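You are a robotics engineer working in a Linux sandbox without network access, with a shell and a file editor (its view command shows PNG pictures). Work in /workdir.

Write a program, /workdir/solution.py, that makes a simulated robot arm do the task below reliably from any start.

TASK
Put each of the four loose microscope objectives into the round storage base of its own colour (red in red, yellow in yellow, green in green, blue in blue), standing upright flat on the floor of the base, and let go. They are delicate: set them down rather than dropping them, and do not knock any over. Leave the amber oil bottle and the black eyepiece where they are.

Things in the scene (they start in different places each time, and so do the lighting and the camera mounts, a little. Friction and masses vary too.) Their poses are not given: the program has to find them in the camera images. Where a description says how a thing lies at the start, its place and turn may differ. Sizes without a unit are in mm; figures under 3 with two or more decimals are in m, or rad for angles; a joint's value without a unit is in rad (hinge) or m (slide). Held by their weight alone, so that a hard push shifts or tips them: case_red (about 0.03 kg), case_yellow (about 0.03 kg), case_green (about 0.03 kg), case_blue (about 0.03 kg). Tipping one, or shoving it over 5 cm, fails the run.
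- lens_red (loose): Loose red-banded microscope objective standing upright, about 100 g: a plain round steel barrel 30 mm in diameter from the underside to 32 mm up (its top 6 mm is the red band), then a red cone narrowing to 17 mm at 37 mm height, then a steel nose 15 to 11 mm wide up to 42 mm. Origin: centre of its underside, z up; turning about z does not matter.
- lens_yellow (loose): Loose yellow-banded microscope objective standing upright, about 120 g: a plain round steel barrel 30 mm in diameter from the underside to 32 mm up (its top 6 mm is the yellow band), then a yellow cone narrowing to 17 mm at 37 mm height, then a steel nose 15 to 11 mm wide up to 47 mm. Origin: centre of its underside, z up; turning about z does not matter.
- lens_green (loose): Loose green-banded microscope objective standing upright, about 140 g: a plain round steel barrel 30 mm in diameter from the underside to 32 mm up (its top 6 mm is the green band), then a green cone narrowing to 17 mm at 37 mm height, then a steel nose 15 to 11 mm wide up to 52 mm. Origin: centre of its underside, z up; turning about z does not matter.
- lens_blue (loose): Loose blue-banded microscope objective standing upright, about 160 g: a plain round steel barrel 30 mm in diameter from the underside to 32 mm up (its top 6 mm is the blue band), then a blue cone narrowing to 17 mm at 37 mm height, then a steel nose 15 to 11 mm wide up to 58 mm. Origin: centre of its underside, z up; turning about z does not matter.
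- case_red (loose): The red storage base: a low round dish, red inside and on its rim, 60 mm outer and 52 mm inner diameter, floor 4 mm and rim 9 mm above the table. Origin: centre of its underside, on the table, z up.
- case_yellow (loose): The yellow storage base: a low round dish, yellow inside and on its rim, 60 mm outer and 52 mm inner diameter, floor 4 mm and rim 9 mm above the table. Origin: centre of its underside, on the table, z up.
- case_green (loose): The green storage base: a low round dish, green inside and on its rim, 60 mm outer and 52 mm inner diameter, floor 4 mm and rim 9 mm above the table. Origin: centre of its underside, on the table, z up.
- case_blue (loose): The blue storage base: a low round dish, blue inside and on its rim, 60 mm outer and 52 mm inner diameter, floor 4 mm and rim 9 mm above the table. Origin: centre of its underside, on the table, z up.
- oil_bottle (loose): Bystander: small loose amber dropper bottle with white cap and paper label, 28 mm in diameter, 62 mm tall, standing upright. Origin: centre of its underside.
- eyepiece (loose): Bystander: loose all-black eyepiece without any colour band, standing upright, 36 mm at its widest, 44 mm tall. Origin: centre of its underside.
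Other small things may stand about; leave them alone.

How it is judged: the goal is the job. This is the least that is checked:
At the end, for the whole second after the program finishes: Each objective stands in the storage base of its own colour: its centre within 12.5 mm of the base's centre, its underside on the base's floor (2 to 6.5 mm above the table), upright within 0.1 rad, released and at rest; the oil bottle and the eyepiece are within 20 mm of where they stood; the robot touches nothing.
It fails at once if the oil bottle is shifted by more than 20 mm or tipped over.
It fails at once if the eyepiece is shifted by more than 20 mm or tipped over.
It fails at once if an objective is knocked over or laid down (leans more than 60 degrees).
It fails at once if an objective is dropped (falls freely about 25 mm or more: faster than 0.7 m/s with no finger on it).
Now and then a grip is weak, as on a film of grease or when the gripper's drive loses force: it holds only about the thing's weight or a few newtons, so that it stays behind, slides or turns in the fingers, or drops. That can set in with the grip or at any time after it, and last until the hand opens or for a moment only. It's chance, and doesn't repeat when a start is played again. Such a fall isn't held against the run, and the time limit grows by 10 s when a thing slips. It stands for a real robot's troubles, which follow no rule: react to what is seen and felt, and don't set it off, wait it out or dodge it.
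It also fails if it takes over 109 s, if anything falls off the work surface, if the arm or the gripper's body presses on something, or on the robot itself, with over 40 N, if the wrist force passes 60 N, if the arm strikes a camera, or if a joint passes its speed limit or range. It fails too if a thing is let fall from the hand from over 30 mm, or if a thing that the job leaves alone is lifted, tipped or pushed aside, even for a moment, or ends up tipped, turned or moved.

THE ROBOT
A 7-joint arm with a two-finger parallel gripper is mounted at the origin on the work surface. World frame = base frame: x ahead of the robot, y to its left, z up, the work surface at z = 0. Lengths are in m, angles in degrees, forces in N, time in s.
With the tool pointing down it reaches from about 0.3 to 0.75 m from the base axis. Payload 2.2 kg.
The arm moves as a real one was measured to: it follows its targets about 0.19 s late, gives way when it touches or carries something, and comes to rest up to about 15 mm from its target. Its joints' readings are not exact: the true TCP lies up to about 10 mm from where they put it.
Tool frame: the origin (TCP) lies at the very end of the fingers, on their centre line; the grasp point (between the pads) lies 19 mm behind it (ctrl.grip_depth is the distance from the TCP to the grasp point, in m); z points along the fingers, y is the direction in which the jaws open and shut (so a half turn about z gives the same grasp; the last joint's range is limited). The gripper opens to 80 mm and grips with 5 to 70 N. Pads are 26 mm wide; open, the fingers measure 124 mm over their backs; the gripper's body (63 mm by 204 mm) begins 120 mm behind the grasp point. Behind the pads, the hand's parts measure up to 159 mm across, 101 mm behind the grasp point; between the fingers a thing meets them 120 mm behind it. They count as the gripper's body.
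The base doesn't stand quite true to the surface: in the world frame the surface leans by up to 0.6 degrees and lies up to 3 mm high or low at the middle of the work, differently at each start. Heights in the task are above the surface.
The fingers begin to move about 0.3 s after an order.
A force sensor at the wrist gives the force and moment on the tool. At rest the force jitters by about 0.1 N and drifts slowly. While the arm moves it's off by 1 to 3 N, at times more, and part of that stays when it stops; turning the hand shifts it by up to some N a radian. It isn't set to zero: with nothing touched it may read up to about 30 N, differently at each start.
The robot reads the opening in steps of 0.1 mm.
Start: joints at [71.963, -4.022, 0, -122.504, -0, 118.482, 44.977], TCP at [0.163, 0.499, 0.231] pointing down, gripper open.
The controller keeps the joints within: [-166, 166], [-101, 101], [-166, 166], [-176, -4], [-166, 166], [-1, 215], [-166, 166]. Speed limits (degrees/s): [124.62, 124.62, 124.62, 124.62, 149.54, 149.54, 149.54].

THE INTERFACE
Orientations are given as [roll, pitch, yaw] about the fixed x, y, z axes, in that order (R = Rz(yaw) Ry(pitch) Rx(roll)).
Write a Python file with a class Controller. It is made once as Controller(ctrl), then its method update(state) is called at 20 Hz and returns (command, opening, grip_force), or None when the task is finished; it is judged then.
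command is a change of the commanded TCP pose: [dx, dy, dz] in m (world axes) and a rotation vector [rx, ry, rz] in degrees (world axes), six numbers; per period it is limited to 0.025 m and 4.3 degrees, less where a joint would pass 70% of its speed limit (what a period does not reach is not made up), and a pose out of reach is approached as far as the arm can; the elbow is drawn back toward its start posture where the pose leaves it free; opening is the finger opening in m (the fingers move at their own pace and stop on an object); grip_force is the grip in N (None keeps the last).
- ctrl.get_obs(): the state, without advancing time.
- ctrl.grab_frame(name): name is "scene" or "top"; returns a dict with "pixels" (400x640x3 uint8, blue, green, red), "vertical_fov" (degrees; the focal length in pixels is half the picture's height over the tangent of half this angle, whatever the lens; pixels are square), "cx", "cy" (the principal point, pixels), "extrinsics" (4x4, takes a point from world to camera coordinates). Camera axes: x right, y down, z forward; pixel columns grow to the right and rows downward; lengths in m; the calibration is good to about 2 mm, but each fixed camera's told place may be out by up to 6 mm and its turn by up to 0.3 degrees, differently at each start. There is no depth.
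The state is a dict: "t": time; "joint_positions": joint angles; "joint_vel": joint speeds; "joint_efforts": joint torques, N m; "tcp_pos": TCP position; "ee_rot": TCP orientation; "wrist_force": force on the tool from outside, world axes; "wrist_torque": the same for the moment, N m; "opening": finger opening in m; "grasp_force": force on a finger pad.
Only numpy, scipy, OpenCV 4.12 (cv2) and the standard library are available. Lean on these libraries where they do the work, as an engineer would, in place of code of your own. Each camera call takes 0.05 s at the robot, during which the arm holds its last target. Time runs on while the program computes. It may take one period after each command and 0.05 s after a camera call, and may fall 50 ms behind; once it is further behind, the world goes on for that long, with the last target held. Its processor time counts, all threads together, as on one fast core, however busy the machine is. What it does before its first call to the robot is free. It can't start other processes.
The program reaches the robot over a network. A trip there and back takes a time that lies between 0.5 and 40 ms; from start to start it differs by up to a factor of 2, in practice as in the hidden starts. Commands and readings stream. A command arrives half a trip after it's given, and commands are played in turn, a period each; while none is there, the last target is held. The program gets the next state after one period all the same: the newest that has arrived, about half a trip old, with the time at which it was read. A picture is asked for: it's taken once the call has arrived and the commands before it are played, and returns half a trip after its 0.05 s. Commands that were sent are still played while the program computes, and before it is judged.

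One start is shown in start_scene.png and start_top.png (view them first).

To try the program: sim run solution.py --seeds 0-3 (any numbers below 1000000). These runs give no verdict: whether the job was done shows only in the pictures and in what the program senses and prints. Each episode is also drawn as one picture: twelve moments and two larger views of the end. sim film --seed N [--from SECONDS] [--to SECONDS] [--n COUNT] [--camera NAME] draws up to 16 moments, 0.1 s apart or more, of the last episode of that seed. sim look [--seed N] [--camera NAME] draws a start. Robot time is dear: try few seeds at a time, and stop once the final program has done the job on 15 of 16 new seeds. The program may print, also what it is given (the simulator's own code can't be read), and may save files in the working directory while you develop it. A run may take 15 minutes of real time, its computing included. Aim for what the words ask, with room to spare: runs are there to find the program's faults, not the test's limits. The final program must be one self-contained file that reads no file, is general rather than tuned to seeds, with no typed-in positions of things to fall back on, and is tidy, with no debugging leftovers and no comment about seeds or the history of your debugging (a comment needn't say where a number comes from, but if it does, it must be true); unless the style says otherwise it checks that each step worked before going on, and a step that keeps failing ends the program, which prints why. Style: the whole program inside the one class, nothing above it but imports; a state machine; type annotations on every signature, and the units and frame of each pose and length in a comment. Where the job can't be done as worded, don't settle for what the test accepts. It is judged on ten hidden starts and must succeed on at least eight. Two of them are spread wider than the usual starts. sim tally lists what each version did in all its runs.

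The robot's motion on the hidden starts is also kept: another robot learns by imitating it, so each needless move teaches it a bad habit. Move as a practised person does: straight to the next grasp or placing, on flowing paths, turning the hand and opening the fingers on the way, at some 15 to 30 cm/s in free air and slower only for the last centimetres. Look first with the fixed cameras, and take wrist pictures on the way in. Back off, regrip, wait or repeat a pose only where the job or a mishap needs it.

View /workdir/start_scene.png

View /workdir/start_top.png

```bash
cd /workdir; ls -la; sim --help; sim run --help; sim look --help; sim film --help; nproc; python3 -V
```

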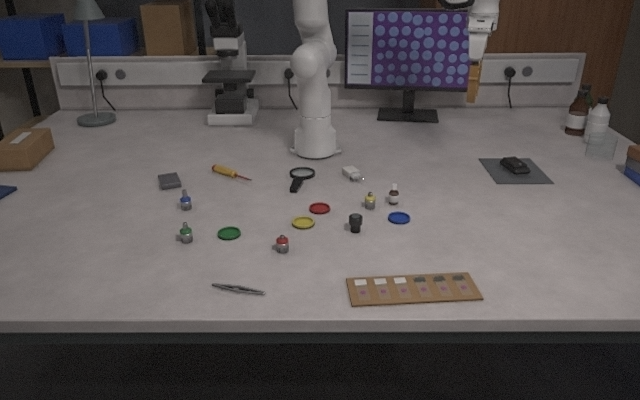

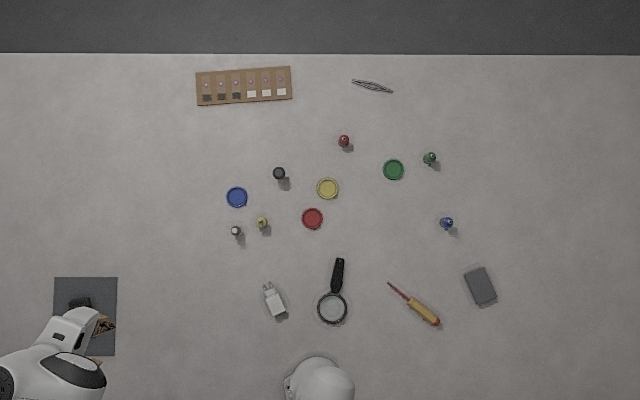

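```text
total 628
drwxr-xr-x  3 agent agent   4096 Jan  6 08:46 .
drwxr-xr-x 23 root  root    4096 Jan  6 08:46 ..
drwxr-xr-x  2 agent agent   4096 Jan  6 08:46 pics
-rw-r--r--  1 agent agent 324711 Jan  1  1970 start_scene.png
-rw-r--r--  1 agent agent 302743 Jan  1  1970 start_top.png
usage: sim [-h] {run,look,film,tally} ...

positional arguments:
  {run,look,film,tally}

options:
  -h, --help            show this help message and exit
usage: sim run [-h] [--seeds SEEDS] [--film] program

positional arguments:
  program

options:
  -h, --help     show this help message and exit
  --seeds SEEDS
  --film
usage: sim look [-h] [--seed SEED] [--camera CAMERA]

options:
  -h, --help       show this help message and exit
  --seed SEED
  --camera CAMERA
usage: sim film [-h] [--seed SEED] [--from START] [--to STOP] [--n N]
                [--camera CAMERA]

options:
  -h, --help       show this help message and exit
  --seed SEED
  --from START
  --to STOP
  --n N
  --camera CAMERA
4
Python 3.13.15
```

```bash
cd /workdir; for s in 0 1 2 3 4 5; do sim look --seed $s; done; ls -la pics; sim tally
```

```text
picture: /workdir/pics/look_1.png
picture: /workdir/pics/look_2.png
picture: /workdir/pics/look_3.png
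picture: /workdir/pics/look_4.png
picture: /workdir/pics/look_5.png
picture: /workdir/pics/look_6.png
total 1920
drwxr-xr-x 2 agent agent   4096 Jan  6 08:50 .
drwxr-xr-x 3 agent agent   4096 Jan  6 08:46 ..
-rw-r--r-- 1 agent agent 319581 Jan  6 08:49 look_1.png
-rw-r--r-- 1 agent agent 326073 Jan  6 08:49 look_2.png
-rw-r--r-- 1 agent agent 326664 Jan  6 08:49 look_3.png
-rw-r--r-- 1 agent agent 318045 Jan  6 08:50 look_4.png
-rw-r--r-- 1 agent agent 325798 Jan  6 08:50 look_5.png
-rw-r--r-- 1 agent agent 330146 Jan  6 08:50 look_6.png
no runs yet
```

```bash
cd /workdir; mkdir -p data; cat > cap.py <<'E'
import numpy as np, pickle, time, os
class Controller:
    def __init__(self, ctrl):
        self.c=ctrl
    def update(self, s):
        fr={n:[self.c.grab_frame(n) for _ in range(3)] for n in ('top','scene')}
        k=len(os.listdir('/workdir/data'))
        pickle.dump((fr,s),open(f'/workdir/data/cap{k}.pkl','wb'))
        print(k,s, self.c.grip_depth, [a for a in dir(self.c) if a[0]!='_'])
        for n in fr: print({a:b for a,b in fr[n][0].items() if a!='pixels'})
        return None
E
sim run cap.py --seeds 0-7; ls data pics
```

```text
seed 0: ran (1.72 s)
  peaks (forces smoothed over 0.04 s; joint_speed as a share of its limit): {'wrist_N': 0.05, 'joint_speed': 0.0}
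  printed:
    1 {'t': 0.0, 'joint_positions': array([ 7.19256958e+01, -4.05964139e+00,  2.33242567e-03, -1.22462766e+02,
           -1.57588768e-05,  1.18490795e+02,  4.49794905e+01]), 'joint_vel': array([-0.19005167, -0.03122376, -0.16940601, -0.00078636,  0.08558903,
            0.31315254,  0.02328474]), 'joint_efforts': array([  0.04711304, -27.47891979,  -0.05753382,  22.47298585,
             0.5698478 ,   2.32208313,  -0.0522529 ]), 'tcp_pos': array([0.16299094, 0.4994974 , 0.23179347]), 'ee_rot': array([ 1.79999825e+02, -8.76711751e-02,  7.19257265e+01]), 'wrist_force': array([ 2.49610017,  4.59801229, -7.68894456]), 'wrist_torque': array([ 0.11037273, -0.15230627, -0.05685531]), 'grasp_force': 0.0, 'opening': 0.080512} 0.0189 ['PlanningError', 'get_obs', 'grab_frame', 'grip_depth']
    {'vertical_fov': 45.68929136930955, 'cx': 314.65993714608675, 'cy': 198.59844020884606, 'extrinsics': array([[-0.00735201, -0.999965  , -0.00399348,  0.00531731],
           [-0.99686454,  0.00764374, -0.07875695,  0.51368793],
           [ 0.07878471,  0.00340194, -0.99688585,  1.33148548],
           [ 0.        ,  0.        ,  0.        ,  1.        ]])}
    {'vertical_fov': 41.571735027362124, 'cx': 316.25776734048065, 'cy': 202.8263206566524, 'extrinsics': array([[-0.02519843,  0.99960557,  0.01239896, -0.00597932],
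           [ 0.4551395 ,  0.02251444, -0.89013546, -0.19674218],
           [-0.89006352, -0.01678676, -0.45552731,  1.92452584],
           [ 0.        ,  0.        ,  0.        ,  1.        ]])}
seed 1: ran (1.76 s)
  peaks (forces smoothed over 0.04 s; joint_speed as a share of its limit): {'wrist_N': 0.04, 'joint_speed': 0.0}
  printed:
    2 {'t': 0.0, 'joint_positions': array([ 7.19283237e+01, -4.05786764e+00,  2.68995596e-04, -1.22464127e+02,
            3.99583944e-04,  1.18495041e+02,  4.49765731e+01]), 'joint_vel': array([-0.16458294,  0.02326682,  0.20880162,  0.18670456,  0.12563426,
            0.1606588 ,  0.07409989]), 'joint_efforts': array([ -0.12620923, -27.24974904,  -0.23704648,  22.53707953,
             0.57446034,   2.34348265,  -0.05190836]), 'tcp_pos': array([0.16298722, 0.4995091 , 0.2317727 ]), 'ee_rot': array([-1.79999669e+02, -8.87818318e-02,  7.19290153e+01]), 'wrist_force': array([ 0.62960545, -4.52565453, -1.98653599]), 'wrist_torque': array([-0.0478114 ,  0.00914828, -0.05059117]), 'grasp_force': 0.0, 'opening': 0.080512} 0.0189 ['PlanningError', 'get_obs', 'grab_frame', 'grip_depth']
    {'vertical_fov': 45.68929136930955, 'cx': 314.65993714608675, 'cy': 198.59844020884606, 'extrinsics': array([[-2.01519412e-02, -9.99794093e-01, -2.38147199e-03,
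             2.71871681e-02],
           [-9.96676971e-01,  2.02770286e-02, -7.88914344e-02,
             5.08731326e-01],
           [ 7.89234793e-02,  7.83742747e-04, -9.96880369e-01,
             1.35104353e+00],
           [ 0.00000000e+00,  0.00000000e+00,  0.00000000e+00,
             1.00000000e+00]])}
    {'vertical_fov': 41.571735027362124, 'cx': 316.25776734048065, 'cy': 202.8263206566524, 'extrinsics': array([[-4.12217764e-03,  9.99957591e-01,  8.23553323e-03,
            -2.34494613e-02],
           [ 4.32245818e-01,  9.20823735e-03, -9.01708801e-01,
            -1.96957647e-01],
           [-9.01746395e-01, -1.57229063e-04, -4.32265445e-01,
             1.91339365e+00],
           [ 0.00000000e+00,  0.00000000e+00,  0.00000000e+00,
             1.00000000e+00]])}
seed 2: ran (1.73 s)
  peaks (forces smoothed over 0.04 s; joint_speed as a share of its limit): {'wrist_N': 0.03, 'joint_speed': 0.0}
  printed:
    0 {'t': 0.0, 'joint_positions': array([ 7.19287810e+01, -4.05833114e+00,  1.21660132e-03, -1.22462936e+02,
           -1.19966049e-03,  1.18495856e+02,  4.49775485e+01]), 'joint_vel': array([ 0.1161627 ,  0.10263375,  0.11727921, -0.10291405,  0.10677887,
            0.04834218,  0.02580614]), 'joint_efforts': array([ 8.94870061e-02, -2.75288711e+01, -1.98435388e-02,  2.24597121e+01,
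            5.72073591e-01,  2.31814453e+00, -5.96865169e-02]), 'tcp_pos': array([0.16298562, 0.49952438, 0.23178788]), 'ee_rot': array([ 1.79998859e+02, -9.12506854e-02,  7.19302054e+01]), 'wrist_force': array([-0.18841049, -1.6076134 , -6.63629702]), 'wrist_torque': array([ 0.056884  ,  0.09554789, -0.02593471]), 'grasp_force': 0.0, 'opening': 0.080512} 0.0189 ['PlanningError', 'get_obs', 'grab_frame', 'grip_depth']
    {'vertical_fov': 45.68929136930955, 'cx': 314.65993714608675, 'cy': 198.59844020884606, 'extrinsics': array([[ 0.01456377, -0.99977484,  0.01543246, -0.004923  ],
           [-0.99621244, -0.01583164, -0.08549937,  0.51621871],
           [ 0.08572444, -0.01412882, -0.9962187 ,  1.35177746],
           [ 0.        ,  0.        ,  0.        ,  1.        ]])}
    {'vertical_fov': 41.571735027362124, 'cx': 316.25776734048065, 'cy': 202.8263206566524, 'extrinsics': array([[-2.75558162e-02,  9.99521383e-01, -1.40599320e-02,
             1.18214461e-02],
           [ 4.53528677e-01, -3.34606061e-05, -8.91241683e-01,
            -2.13512456e-01],
           [-8.90815590e-01, -3.09354744e-02, -4.53310689e-01,
             1.93436189e+00],
           [ 0.00000000e+00,  0.00000000e+00,  0.00000000e+00,
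             1.00000000e+00]])}
seed 3: ran (1.82 s)
  peaks (forces smoothed over 0.04 s; joint_speed as a share of its limit): {'wrist_N': 0.04, 'joint_speed': 0.0}
  printed:
    3 {'t': 0.0, 'joint_positions': array([ 7.19248980e+01, -4.05857810e+00, -7.81705543e-04, -1.22463131e+02,
            2.37818892e-03,  1.18493879e+02,  4.49780047e+01]), 'joint_vel': array([ 1.72105928e-02,  1.04920952e-01, -4.15962707e-02, -9.72796356e-02,
            3.69649809e-05, -1.05318959e-01, -1.85256189e-03]), 'joint_efforts': array([  0.35333727, -27.49006822,   0.25578358,  22.46237667,
             0.57847688,   2.32430932,  -0.05257976]), 'tcp_pos': array([0.16301916, 0.49950106, 0.23178552]), 'ee_rot': array([-1.79997852e+02, -8.93268248e-02,  7.19221659e+01]), 'wrist_force': array([2.21353101, 0.08950302, 0.39891948]), 'wrist_torque': array([ 0.0019573 , -0.03288653, -0.01947178]), 'grasp_force': 0.0, 'opening': 0.080512} 0.0189 ['PlanningError', 'get_obs', 'grab_frame', 'grip_depth']
    {'vertical_fov': 45.68929136930955, 'cx': 314.65993714608675, 'cy': 198.59844020884606, 'extrinsics': array([[ 0.02347974, -0.99967938, -0.00947866,  0.01496886],
           [-0.99744797, -0.02278577, -0.06766349,  0.49335538],
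           [ 0.06742582,  0.01104319, -0.99766317,  1.35879601],
           [ 0.        ,  0.        ,  0.        ,  1.        ]])}
    {'vertical_fov': 41.571735027362124, 'cx': 316.25776734048065, 'cy': 202.8263206566524, 'extrinsics': array([[-0.02362182,  0.99971146, -0.00436051,  0.01055048],
           [ 0.4625708 ,  0.00706297, -0.88655421, -0.22156068],
           [-0.8862676 , -0.02295907, -0.46260417,  1.93074376],
           [ 0.        ,  0.        ,  0.        ,  1.        ]])}
seed 4: ran (1.77 s)
  peaks (forces smoothed over 0.04 s; joint_speed as a share of its limit): {'wrist_N': 0.04, 'joint_speed': 0.0}
  printed:
    5 {'t': 0.0, 'joint_positions': array([ 7.19282350e+01, -4.05779595e+00,  7.98953984e-04, -1.22461793e+02,
            6.96636810e-04,  1.18494175e+02,  4.49748169e+01]), 'joint_vel': array([-0.05726622, -0.10825316, -0.08588354,  0.02646854,  0.06749714,
           -0.03723087,  0.00903364]), 'joint_efforts': array([ -0.04996527, -27.25099822,  -0.16671074,  22.53341166,
             0.56898561,   2.35097808,  -0.06106911]), 'tcp_pos': array([0.16298613, 0.49952245, 0.23178967]), 'ee_rot': array([-1.79999447e+02, -9.01783667e-02,  7.19310698e+01]), 'wrist_force': array([-5.62057706, -0.55960967, -1.64868578]), 'wrist_torque': array([ 0.00905849,  0.16991278, -0.05504245]), 'grasp_force': 0.0, 'opening': 0.080512} 0.0189 ['PlanningError', 'get_obs', 'grab_frame', 'grip_depth']
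    {'vertical_fov': 45.68929136930955, 'cx': 314.65993714608675, 'cy': 198.59844020884606, 'extrinsics': array([[ 0.01197056, -0.99986915, -0.01088021,  0.01478529],
           [-0.9963748 , -0.01101079, -0.08435651,  0.51484347],
           [ 0.08422567,  0.01185056, -0.99637623,  1.35461051],
           [ 0.        ,  0.        ,  0.        ,  1.        ]])}
    {'vertical_fov': 41.571735027362124, 'cx': 316.25776734048065, 'cy': 202.8263206566524, 'extrinsics': array([[-1.97656892e-02,  9.99751094e-01, -1.03473307e-02,
            -2.05438870e-02],
           [ 4.32019045e-01, -7.92929635e-04, -9.01864134e-01,
            -1.73199746e-01],
           [-9.01647860e-01, -2.22962101e-02, -4.31895840e-01,
             1.93858635e+00],
           [ 0.00000000e+00,  0.00000000e+00,  0.00000000e+00,
             1.00000000e+00]])}
seed 5: ran (1.73 s)
  peaks (forces smoothed over 0.04 s; joint_speed as a share of its limit): {'wrist_N': 0.03, 'joint_speed': 0.0}
  printed:
    4 {'t': 0.0, 'joint_positions': array([ 7.19280123e+01, -4.05990009e+00,  4.12281645e-04, -1.22465354e+02,
            9.94452271e-04,  1.18491948e+02,  4.49743827e+01]), 'joint_vel': array([-0.09408466, -0.14476754,  0.07399915,  0.03112538,  0.08670943,
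           -0.25619526, -0.10868919]), 'joint_efforts': array([  0.02874862, -27.56154887,  -0.08254412,  22.44348534,
             0.56569009,   2.31444415,  -0.04927965]), 'tcp_pos': array([0.16297949, 0.49948815, 0.23177659]), 'ee_rot': array([-1.79999159e+02, -8.64936691e-02,  7.19307534e+01]), 'wrist_force': array([ 0.96918838, -5.37798697, -1.0815676 ]), 'wrist_torque': array([-0.31452509, -0.10077651,  0.23161367]), 'grasp_force': 0.0, 'opening': 0.080512} 0.0189 ['PlanningError', 'get_obs', 'grab_frame', 'grip_depth']
    {'vertical_fov': 45.68929136930955, 'cx': 314.65993714608675, 'cy': 198.59844020884606, 'extrinsics': array([[-0.01619316, -0.99984976,  0.00618381,  0.01301573],
           [-0.99708197,  0.01568628, -0.07470931,  0.5011184 ],
           [ 0.07460109, -0.00737554, -0.99718618,  1.34295332],
           [ 0.        ,  0.        ,  0.        ,  1.        ]])}
    {'vertical_fov': 41.571735027362124, 'cx': 316.25776734048065, 'cy': 202.8263206566524, 'extrinsics': array([[-0.03157694,  0.99910972,  0.02797608,  0.00947126],
           [ 0.44453727,  0.03910791, -0.89490624, -0.19310047],
           [-0.89520361, -0.01582199, -0.44537642,  1.92418529],
           [ 0.        ,  0.        ,  0.        ,  1.        ]])}
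seed 6: ran (1.8 s)
  peaks (forces smoothed over 0.04 s; joint_speed as a share of its limit): {'wrist_N': 0.05, 'joint_speed': 0.0}
  printed:
    6 {'t': 0.0, 'joint_positions': array([ 7.19266406e+01, -4.05972623e+00,  3.65511460e-04, -1.22463619e+02,
           -1.69234516e-03,  1.18495859e+02,  4.49769303e+01]), 'joint_vel': array([ 0.0083321 , -0.07408956, -0.0498194 ,  0.05917577,  0.05564422,
           -0.01057591,  0.0147425 ]), 'joint_efforts': array([ -0.10490574, -27.31783915,  -0.22549052,  22.51318083,
             0.56233734,   2.33919444,  -0.0565849 ]), 'tcp_pos': array([0.16301269, 0.49951286, 0.23179513]), 'ee_rot': array([ 1.79998485e+02, -9.19663228e-02,  7.19280693e+01]), 'wrist_force': array([-2.31778467,  6.18212022,  0.6716893 ]), 'wrist_torque': array([0.16839447, 0.05840603, 0.04477646]), 'grasp_force': 0.0, 'opening': 0.080512} 0.0189 ['PlanningError', 'get_obs', 'grab_frame', 'grip_depth']
    {'vertical_fov': 45.68929136930955, 'cx': 314.65993714608675, 'cy': 198.59844020884606, 'extrinsics': array([[ 1.27397142e-02, -9.99918245e-01,  1.09717569e-03,
            -8.58727717e-03],
           [-9.98225043e-01, -1.27819660e-02, -5.81668679e-02,
             5.16065930e-01],
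           [ 5.81761365e-02, -3.54198982e-04, -9.98306271e-01,
             1.35489120e+00],
           [ 0.00000000e+00,  0.00000000e+00,  0.00000000e+00,
             1.00000000e+00]])}
    {'vertical_fov': 41.571735027362124, 'cx': 316.25776734048065, 'cy': 202.8263206566524, 'extrinsics': array([[-0.01527072,  0.99987369,  0.00440533, -0.01501159],
           [ 0.44688315,  0.01076628, -0.89452755, -0.19624194],
           [-0.89446199, -0.01169141, -0.44699111,  1.9244234 ],
           [ 0.        ,  0.        ,  0.        ,  1.        ]])}
seed 7: ran (1.73 s)
  peaks (forces smoothed over 0.04 s; joint_speed as a share of its limit): {'wrist_N': 0.05, 'joint_speed': 0.0}
  printed:
    7 {'t': 0.0, 'joint_positions': array([ 7.19251002e+01, -4.05836838e+00,  1.62295030e-05, -1.22465959e+02,
            7.27585449e-04,  1.18492415e+02,  4.49768602e+01]), 'joint_vel': array([ 0.00358435,  0.01359059,  0.16203324, -0.12120282,  0.07097562,
            0.09718601, -0.06962463]), 'joint_efforts': array([  0.17462566, -27.58701139,   0.0508637 ,  22.45317579,
             0.56933212,   2.30569277,  -0.05218737]), 'tcp_pos': array([0.16300787, 0.49947403, 0.23175835]), 'ee_rot': array([-1.79999362e+02, -8.48245904e-02,  7.19250960e+01]), 'wrist_force': array([ 1.31174732, -4.32992469,  0.4557297 ]), 'wrist_torque': array([-0.09740661, -0.02469184,  0.014241  ]), 'grasp_force': 0.0, 'opening': 0.080512} 0.0189 ['PlanningError', 'get_obs', 'grab_frame', 'grip_depth']
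    {'vertical_fov': 45.68929136930955, 'cx': 314.65993714608675, 'cy': 198.59844020884606, 'extrinsics': array([[ 0.02989175, -0.99936298, -0.01949673,  0.00986889],
           [-0.99505068, -0.02790216, -0.09537089,  0.50856867],
           [ 0.09476614,  0.02225104, -0.99525086,  1.32861749],
           [ 0.        ,  0.        ,  0.        ,  1.        ]])}
    {'vertical_fov': 41.571735027362124, 'cx': 316.25776734048065, 'cy': 202.8263206566524, 'extrinsics': array([[-8.02804198e-03,  9.99839328e-01, -1.60271538e-02,
             1.05651591e-03],
           [ 4.43791337e-01, -1.08003325e-02, -8.96065066e-01,
            -1.97475751e-01],
           [-8.96094191e-01, -1.43063600e-02, -4.43633327e-01,
             1.90348981e+00],
           [ 0.00000000e+00,  0.00000000e+00,  0.00000000e+00,
             1.00000000e+00]])}
8 run
data:
cap0.pkl
cap1.pkl
cap2.pkl
cap3.pkl
cap4.pkl
cap5.pkl
cap6.pkl
cap7.pkl

pics:
look_1.png
look_2.png
look_3.png
look_4.png
look_5.png
look_6.png
```

```bash
cd /workdir; cat > v.py <<'E'
import pickle,cv2,numpy as np
T=[];S=[]
for k in range(8):
    fr,s=pickle.load(open(f'data/cap{k}.pkl','rb'))
    T.append(fr['top'][0]['pixels']);S.append(fr['scene'][0]['pixels'])
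g=lambda L:np.vstack([np.hstack(L[i:i+2]) for i in range(0,8,2)])
cv2.imwrite('pics/T.png',g(T));cv2.imwrite('pics/S.png',g(S))
cv2.imwrite('pics/z.png',np.vstack([cv2.resize(T[1][110:260,200:480],None,fx=5,fy=5,interpolation=cv2.INTER_CUBIC),cv2.resize(S[1][160:280,160:440],None,fx=5,fy=5,interpolation=cv2.INTER_CUBIC)]))
E
python3 v.py
```

View /workdir/pics/T.png

View /workdir/pics/S.png

View /workdir/pics/z.png

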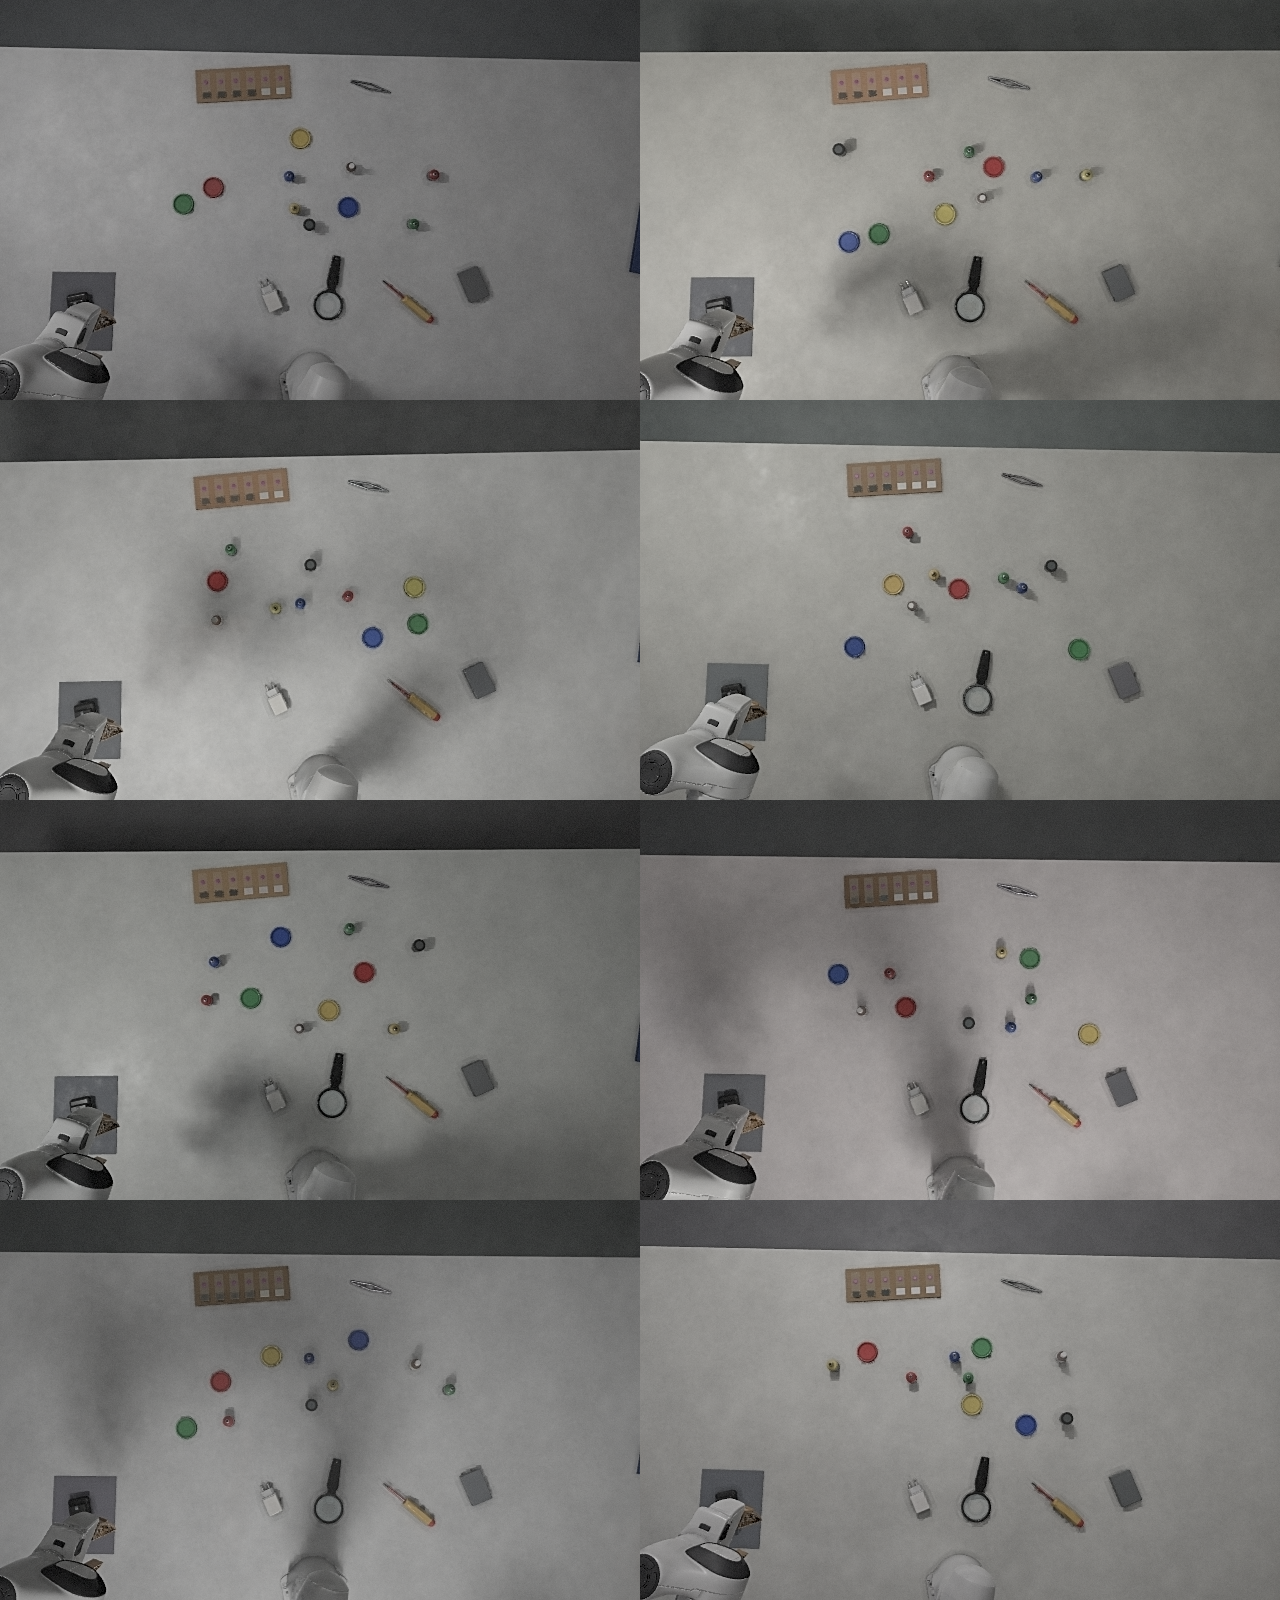

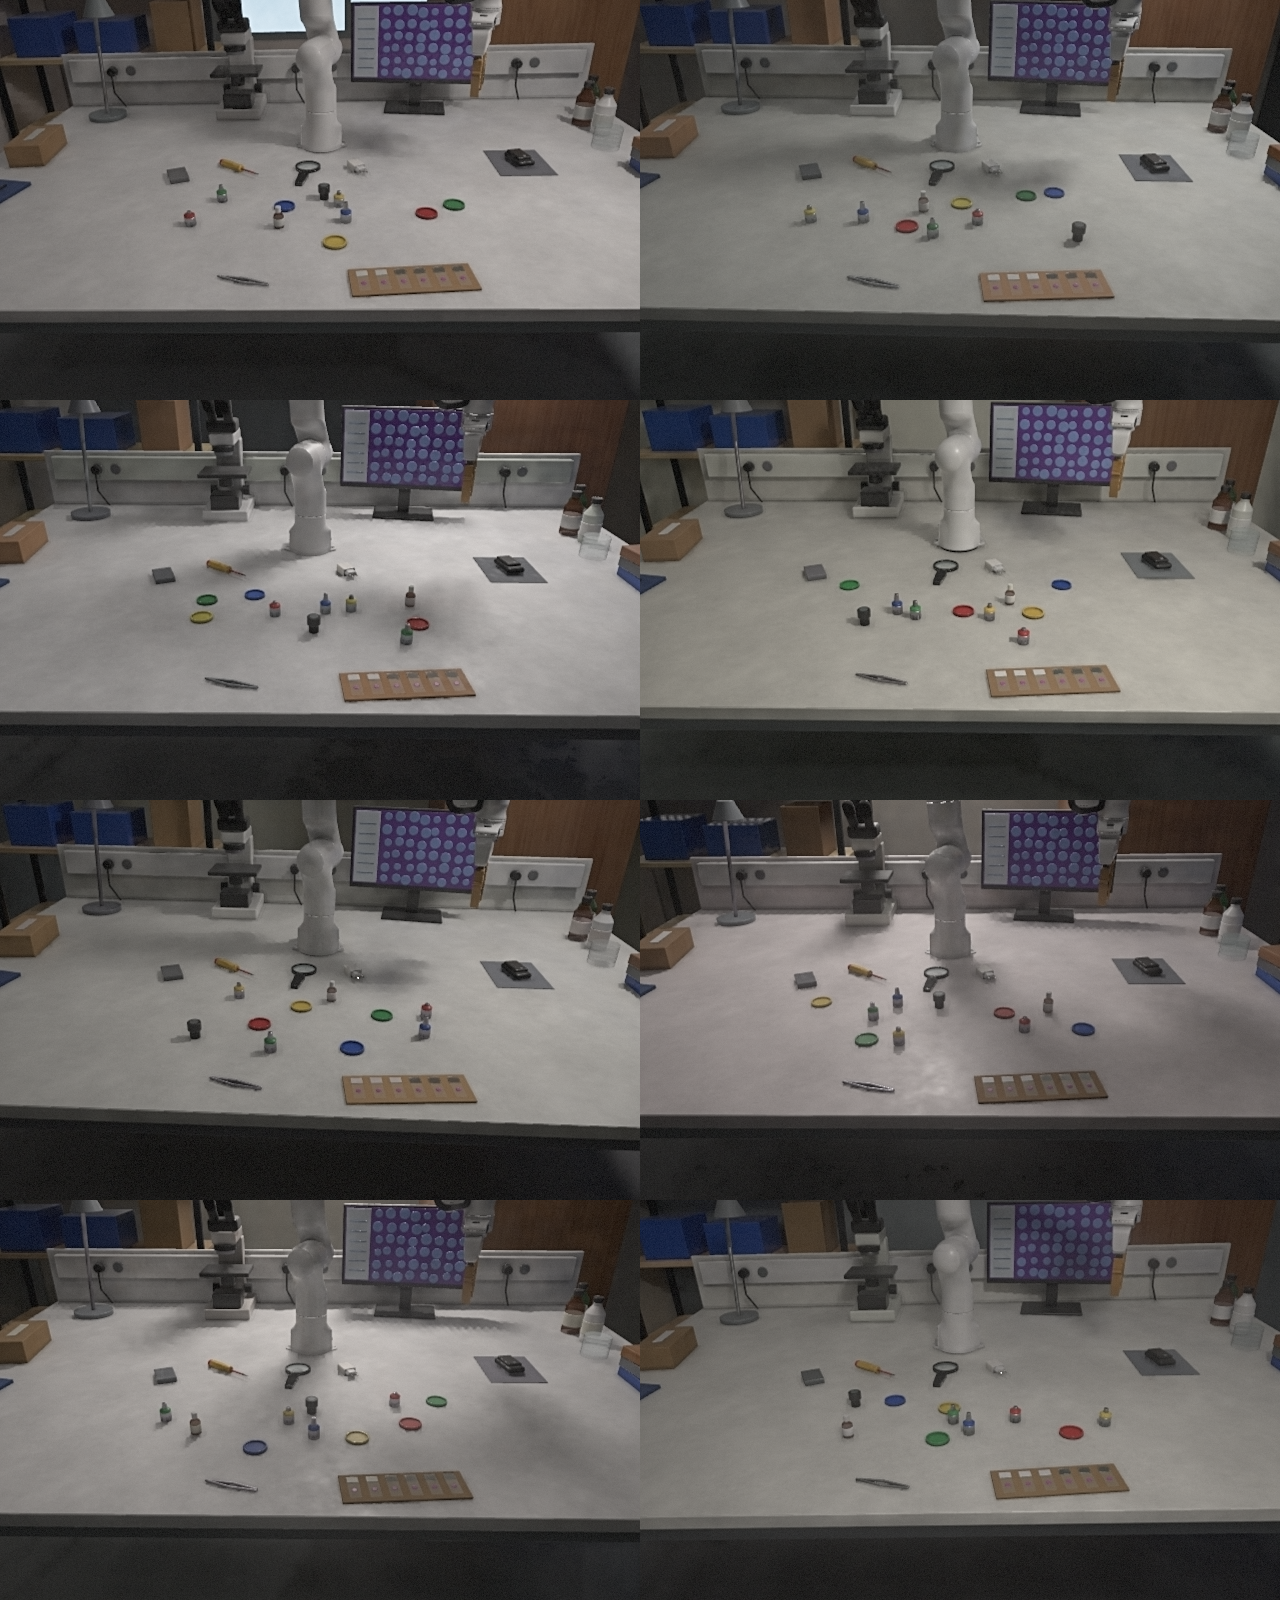

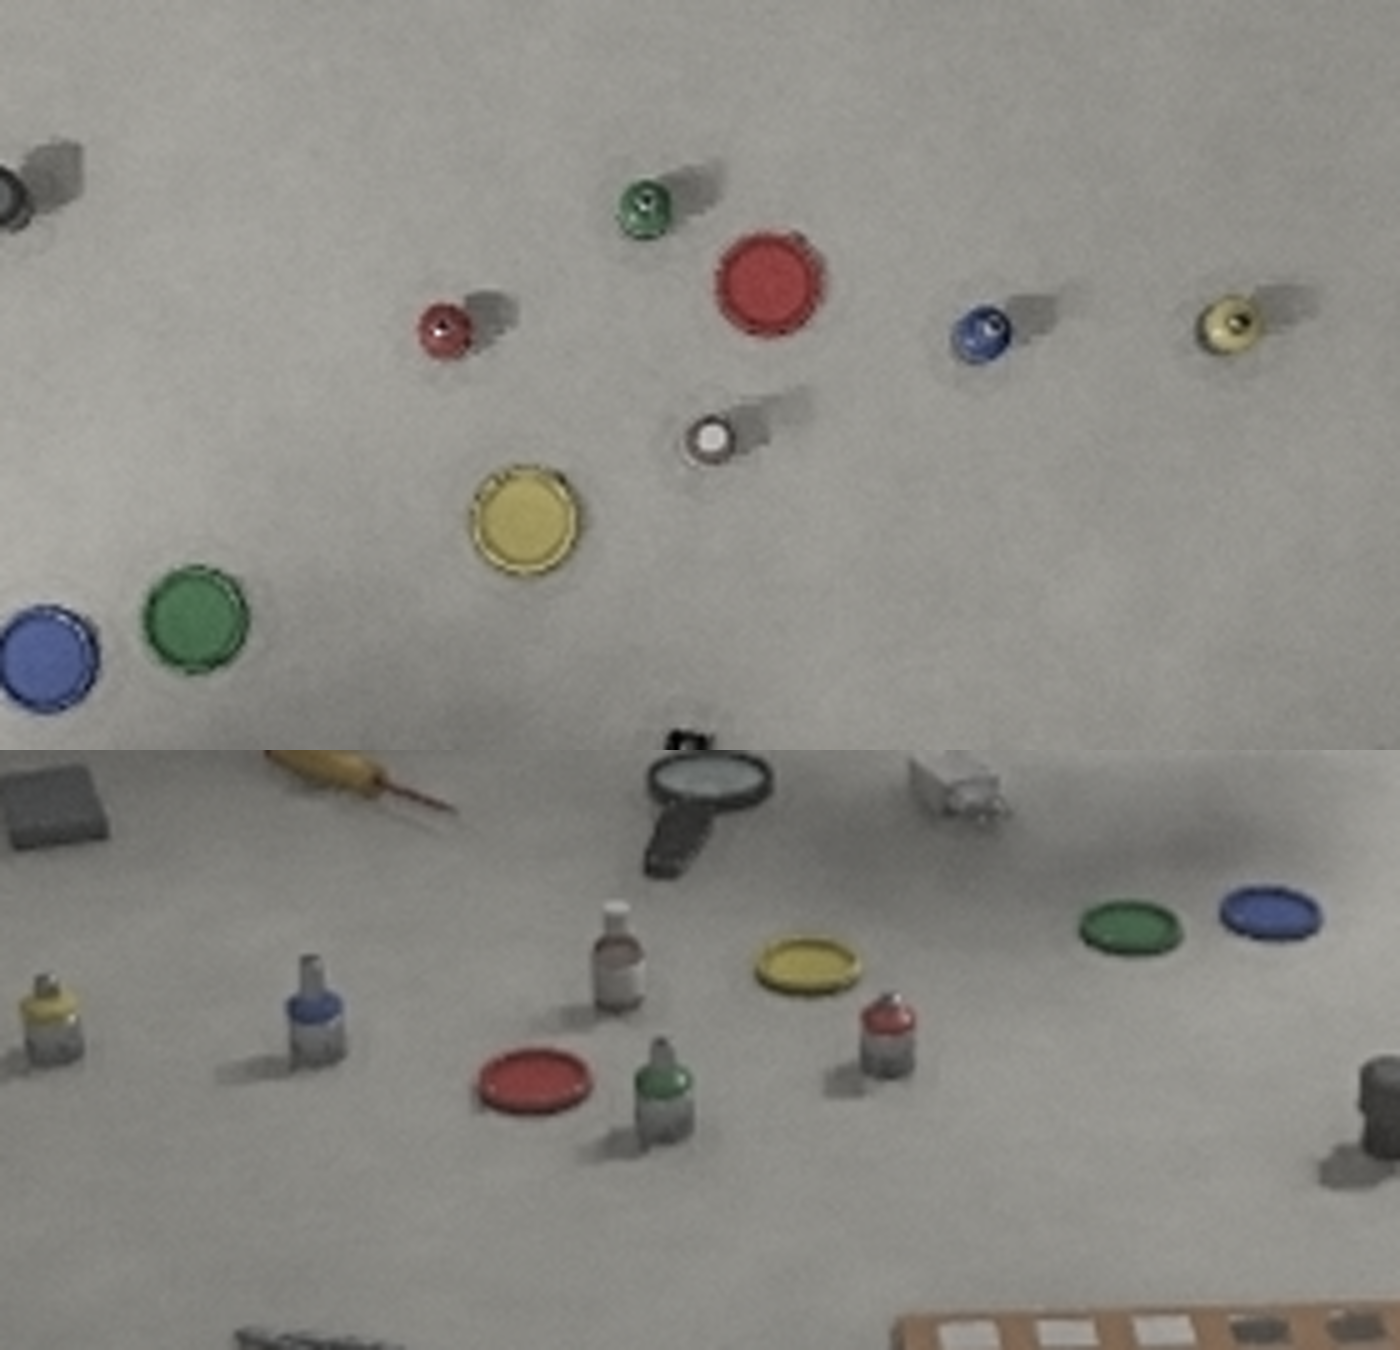

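```bash
cd /workdir; cat > ex.py <<'E'
import numpy as np, pickle, time, os
from scipy.spatial.transform import Rotation as R
class Controller:
    def __init__(self, ctrl):
        self.c=ctrl; self.g=self.run(); self.log=[]; self.fr=[]
    def update(self, s):
        self.s=s
        try:
            o=next(self.g); self.log.append((s,self.p.copy(),self.r.as_rotvec(),o[1])); return o
        except StopIteration:
            pickle.dump((self.log,self.fr),open(f"/workdir/data/ex_{abs(self.log[0][0]['wrist_force'][0]):.0f}_{int(time.time())%10000}.pkl",'wb')); return None
    def snap(self):
        s0=self.c.get_obs(); f={}; ts=[s0['t']]
        for n in ('top','scene'):
            f[n]=self.c.grab_frame(n); ts.append(self.c.get_obs()['t'])
        print(np.round(ts,3), np.round((s0['tcp_pos']-self.p)*1000,1), np.round((R.from_euler('xyz',s0['ee_rot'],degrees=True)*self.r.inv()).as_rotvec(degrees=True),2), s0['opening'], s0['wrist_force'].round(1))
        self.fr.append((s0,f))
    def run(self):
        s=self.s; self.p=s['tcp_pos'].copy(); self.r=R.from_euler('xyz',s['ee_rot'],degrees=True)
        self.snap()
        for p,yaw,tilt,op in [((.45,.25,.10),0,0,.08),((.62,.1,.09),0,0,.06),((.62,.1,.09),90,0,.06),((.45,0,.09),45,0,.03),((.42,-.25,.09),-45,0,.06),((.62,-.2,.09),0,0,.08),((.55,0,.09),0,-25,.06),((.55,0,.2),0,-75,.08),((.6,0,.12),90,0,.0)]:
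            p=np.array(p); r=R.from_euler('xyz',[180,tilt,yaw],degrees=True)
            d=p-self.p; w=(r*self.r.inv()).as_rotvec(degrees=True)
            n=int(20*max(np.linalg.norm(d)/.2,np.linalg.norm(w)/40,.6)); u=np.linspace(0,1,n+1); u=u*u*(3-2*u)
            for k in np.diff(u):
                self.p+=d*k; self.r=R.from_rotvec(w*k,degrees=True)*self.r
                yield np.r_[d*k,w*k],op,20
            for _ in range(16): yield np.zeros(6),op,20
            self.snap()
E
sim run ex.py --seeds 0; ls data pics
```

```text
seed 0: ran (24.78 s)
  peaks (forces smoothed over 0.04 s; joint_speed as a share of its limit): {'wrist_N': 3.43, 'joint_speed': 0.63}
  printed:
    [0.    0.067 0.133] [0. 0. 0.] [0. 0. 0.] 0.080512 [ 2.5  4.6 -7.7]
    [2.933 3.017 3.083] [-3.6 -6.4  0.4] [-0.75  0.42  1.11] 0.08 [ 3.1  4.1 -8. ]
    [4.983 5.058 5.125] [ 1.5 -1.1 -1.4] [-0.16 -1.04 -0.12] 0.060031999999999995 [ 3.   4.1 -7.8]
    [8.125 8.2   8.275] [ 2.1  2.5 -1.9] [ 0.59 -0.88 -0.73] 0.060031999999999995 [ 2.5  4.8 -7.8]
    [10.175 10.25  10.325] [ 2.5 -2.7 -2.2] [-0.48  1.03  1.11] 0.029952 [ 2.7  4.3 -7.6]
    [13.375 13.45  13.525] [-2.5 -1.2 -0.4] [-0.65  0.03  1.29] 0.060031999999999995 [ 3.   3.7 -7.7]
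    [15.425 15.5   15.575] [ 2.4  2.7 -0.7] [ 0.3  -1.22 -0.74] 0.08 [ 2.9  4.  -7.5]
    [17.425 17.508 17.575] [ 3.3 -1.7 -5.2] [-0.05  0.86  0.47] 0.060031999999999995 [ 2.8  4.1 -7.7]
    [19.625 19.708 19.775] [ 16.1   0.7 111.2] [-0.43 10.23  0.52] 0.08 [ 2.6  4.4 -7.3]
    [23.325 23.408 23.475] [ 16.6   1.3 105.6] [-9.86 -0.9   0.24] 0.000512 [ 2.1  5.  -7.8]
seed 0 drawn, picture: /workdir/pics/film_9_0.png
1 run
data:
cap0.pkl
cap1.pkl
cap2.pkl
cap3.pkl
cap4.pkl
cap5.pkl
cap6.pkl
cap7.pkl
ex_2_5487.pkl

pics:
S.png
T.png
film_9_0.png
look_1.png
look_2.png
look_3.png
look_4.png
look_5.png
look_6.png
z.png
```

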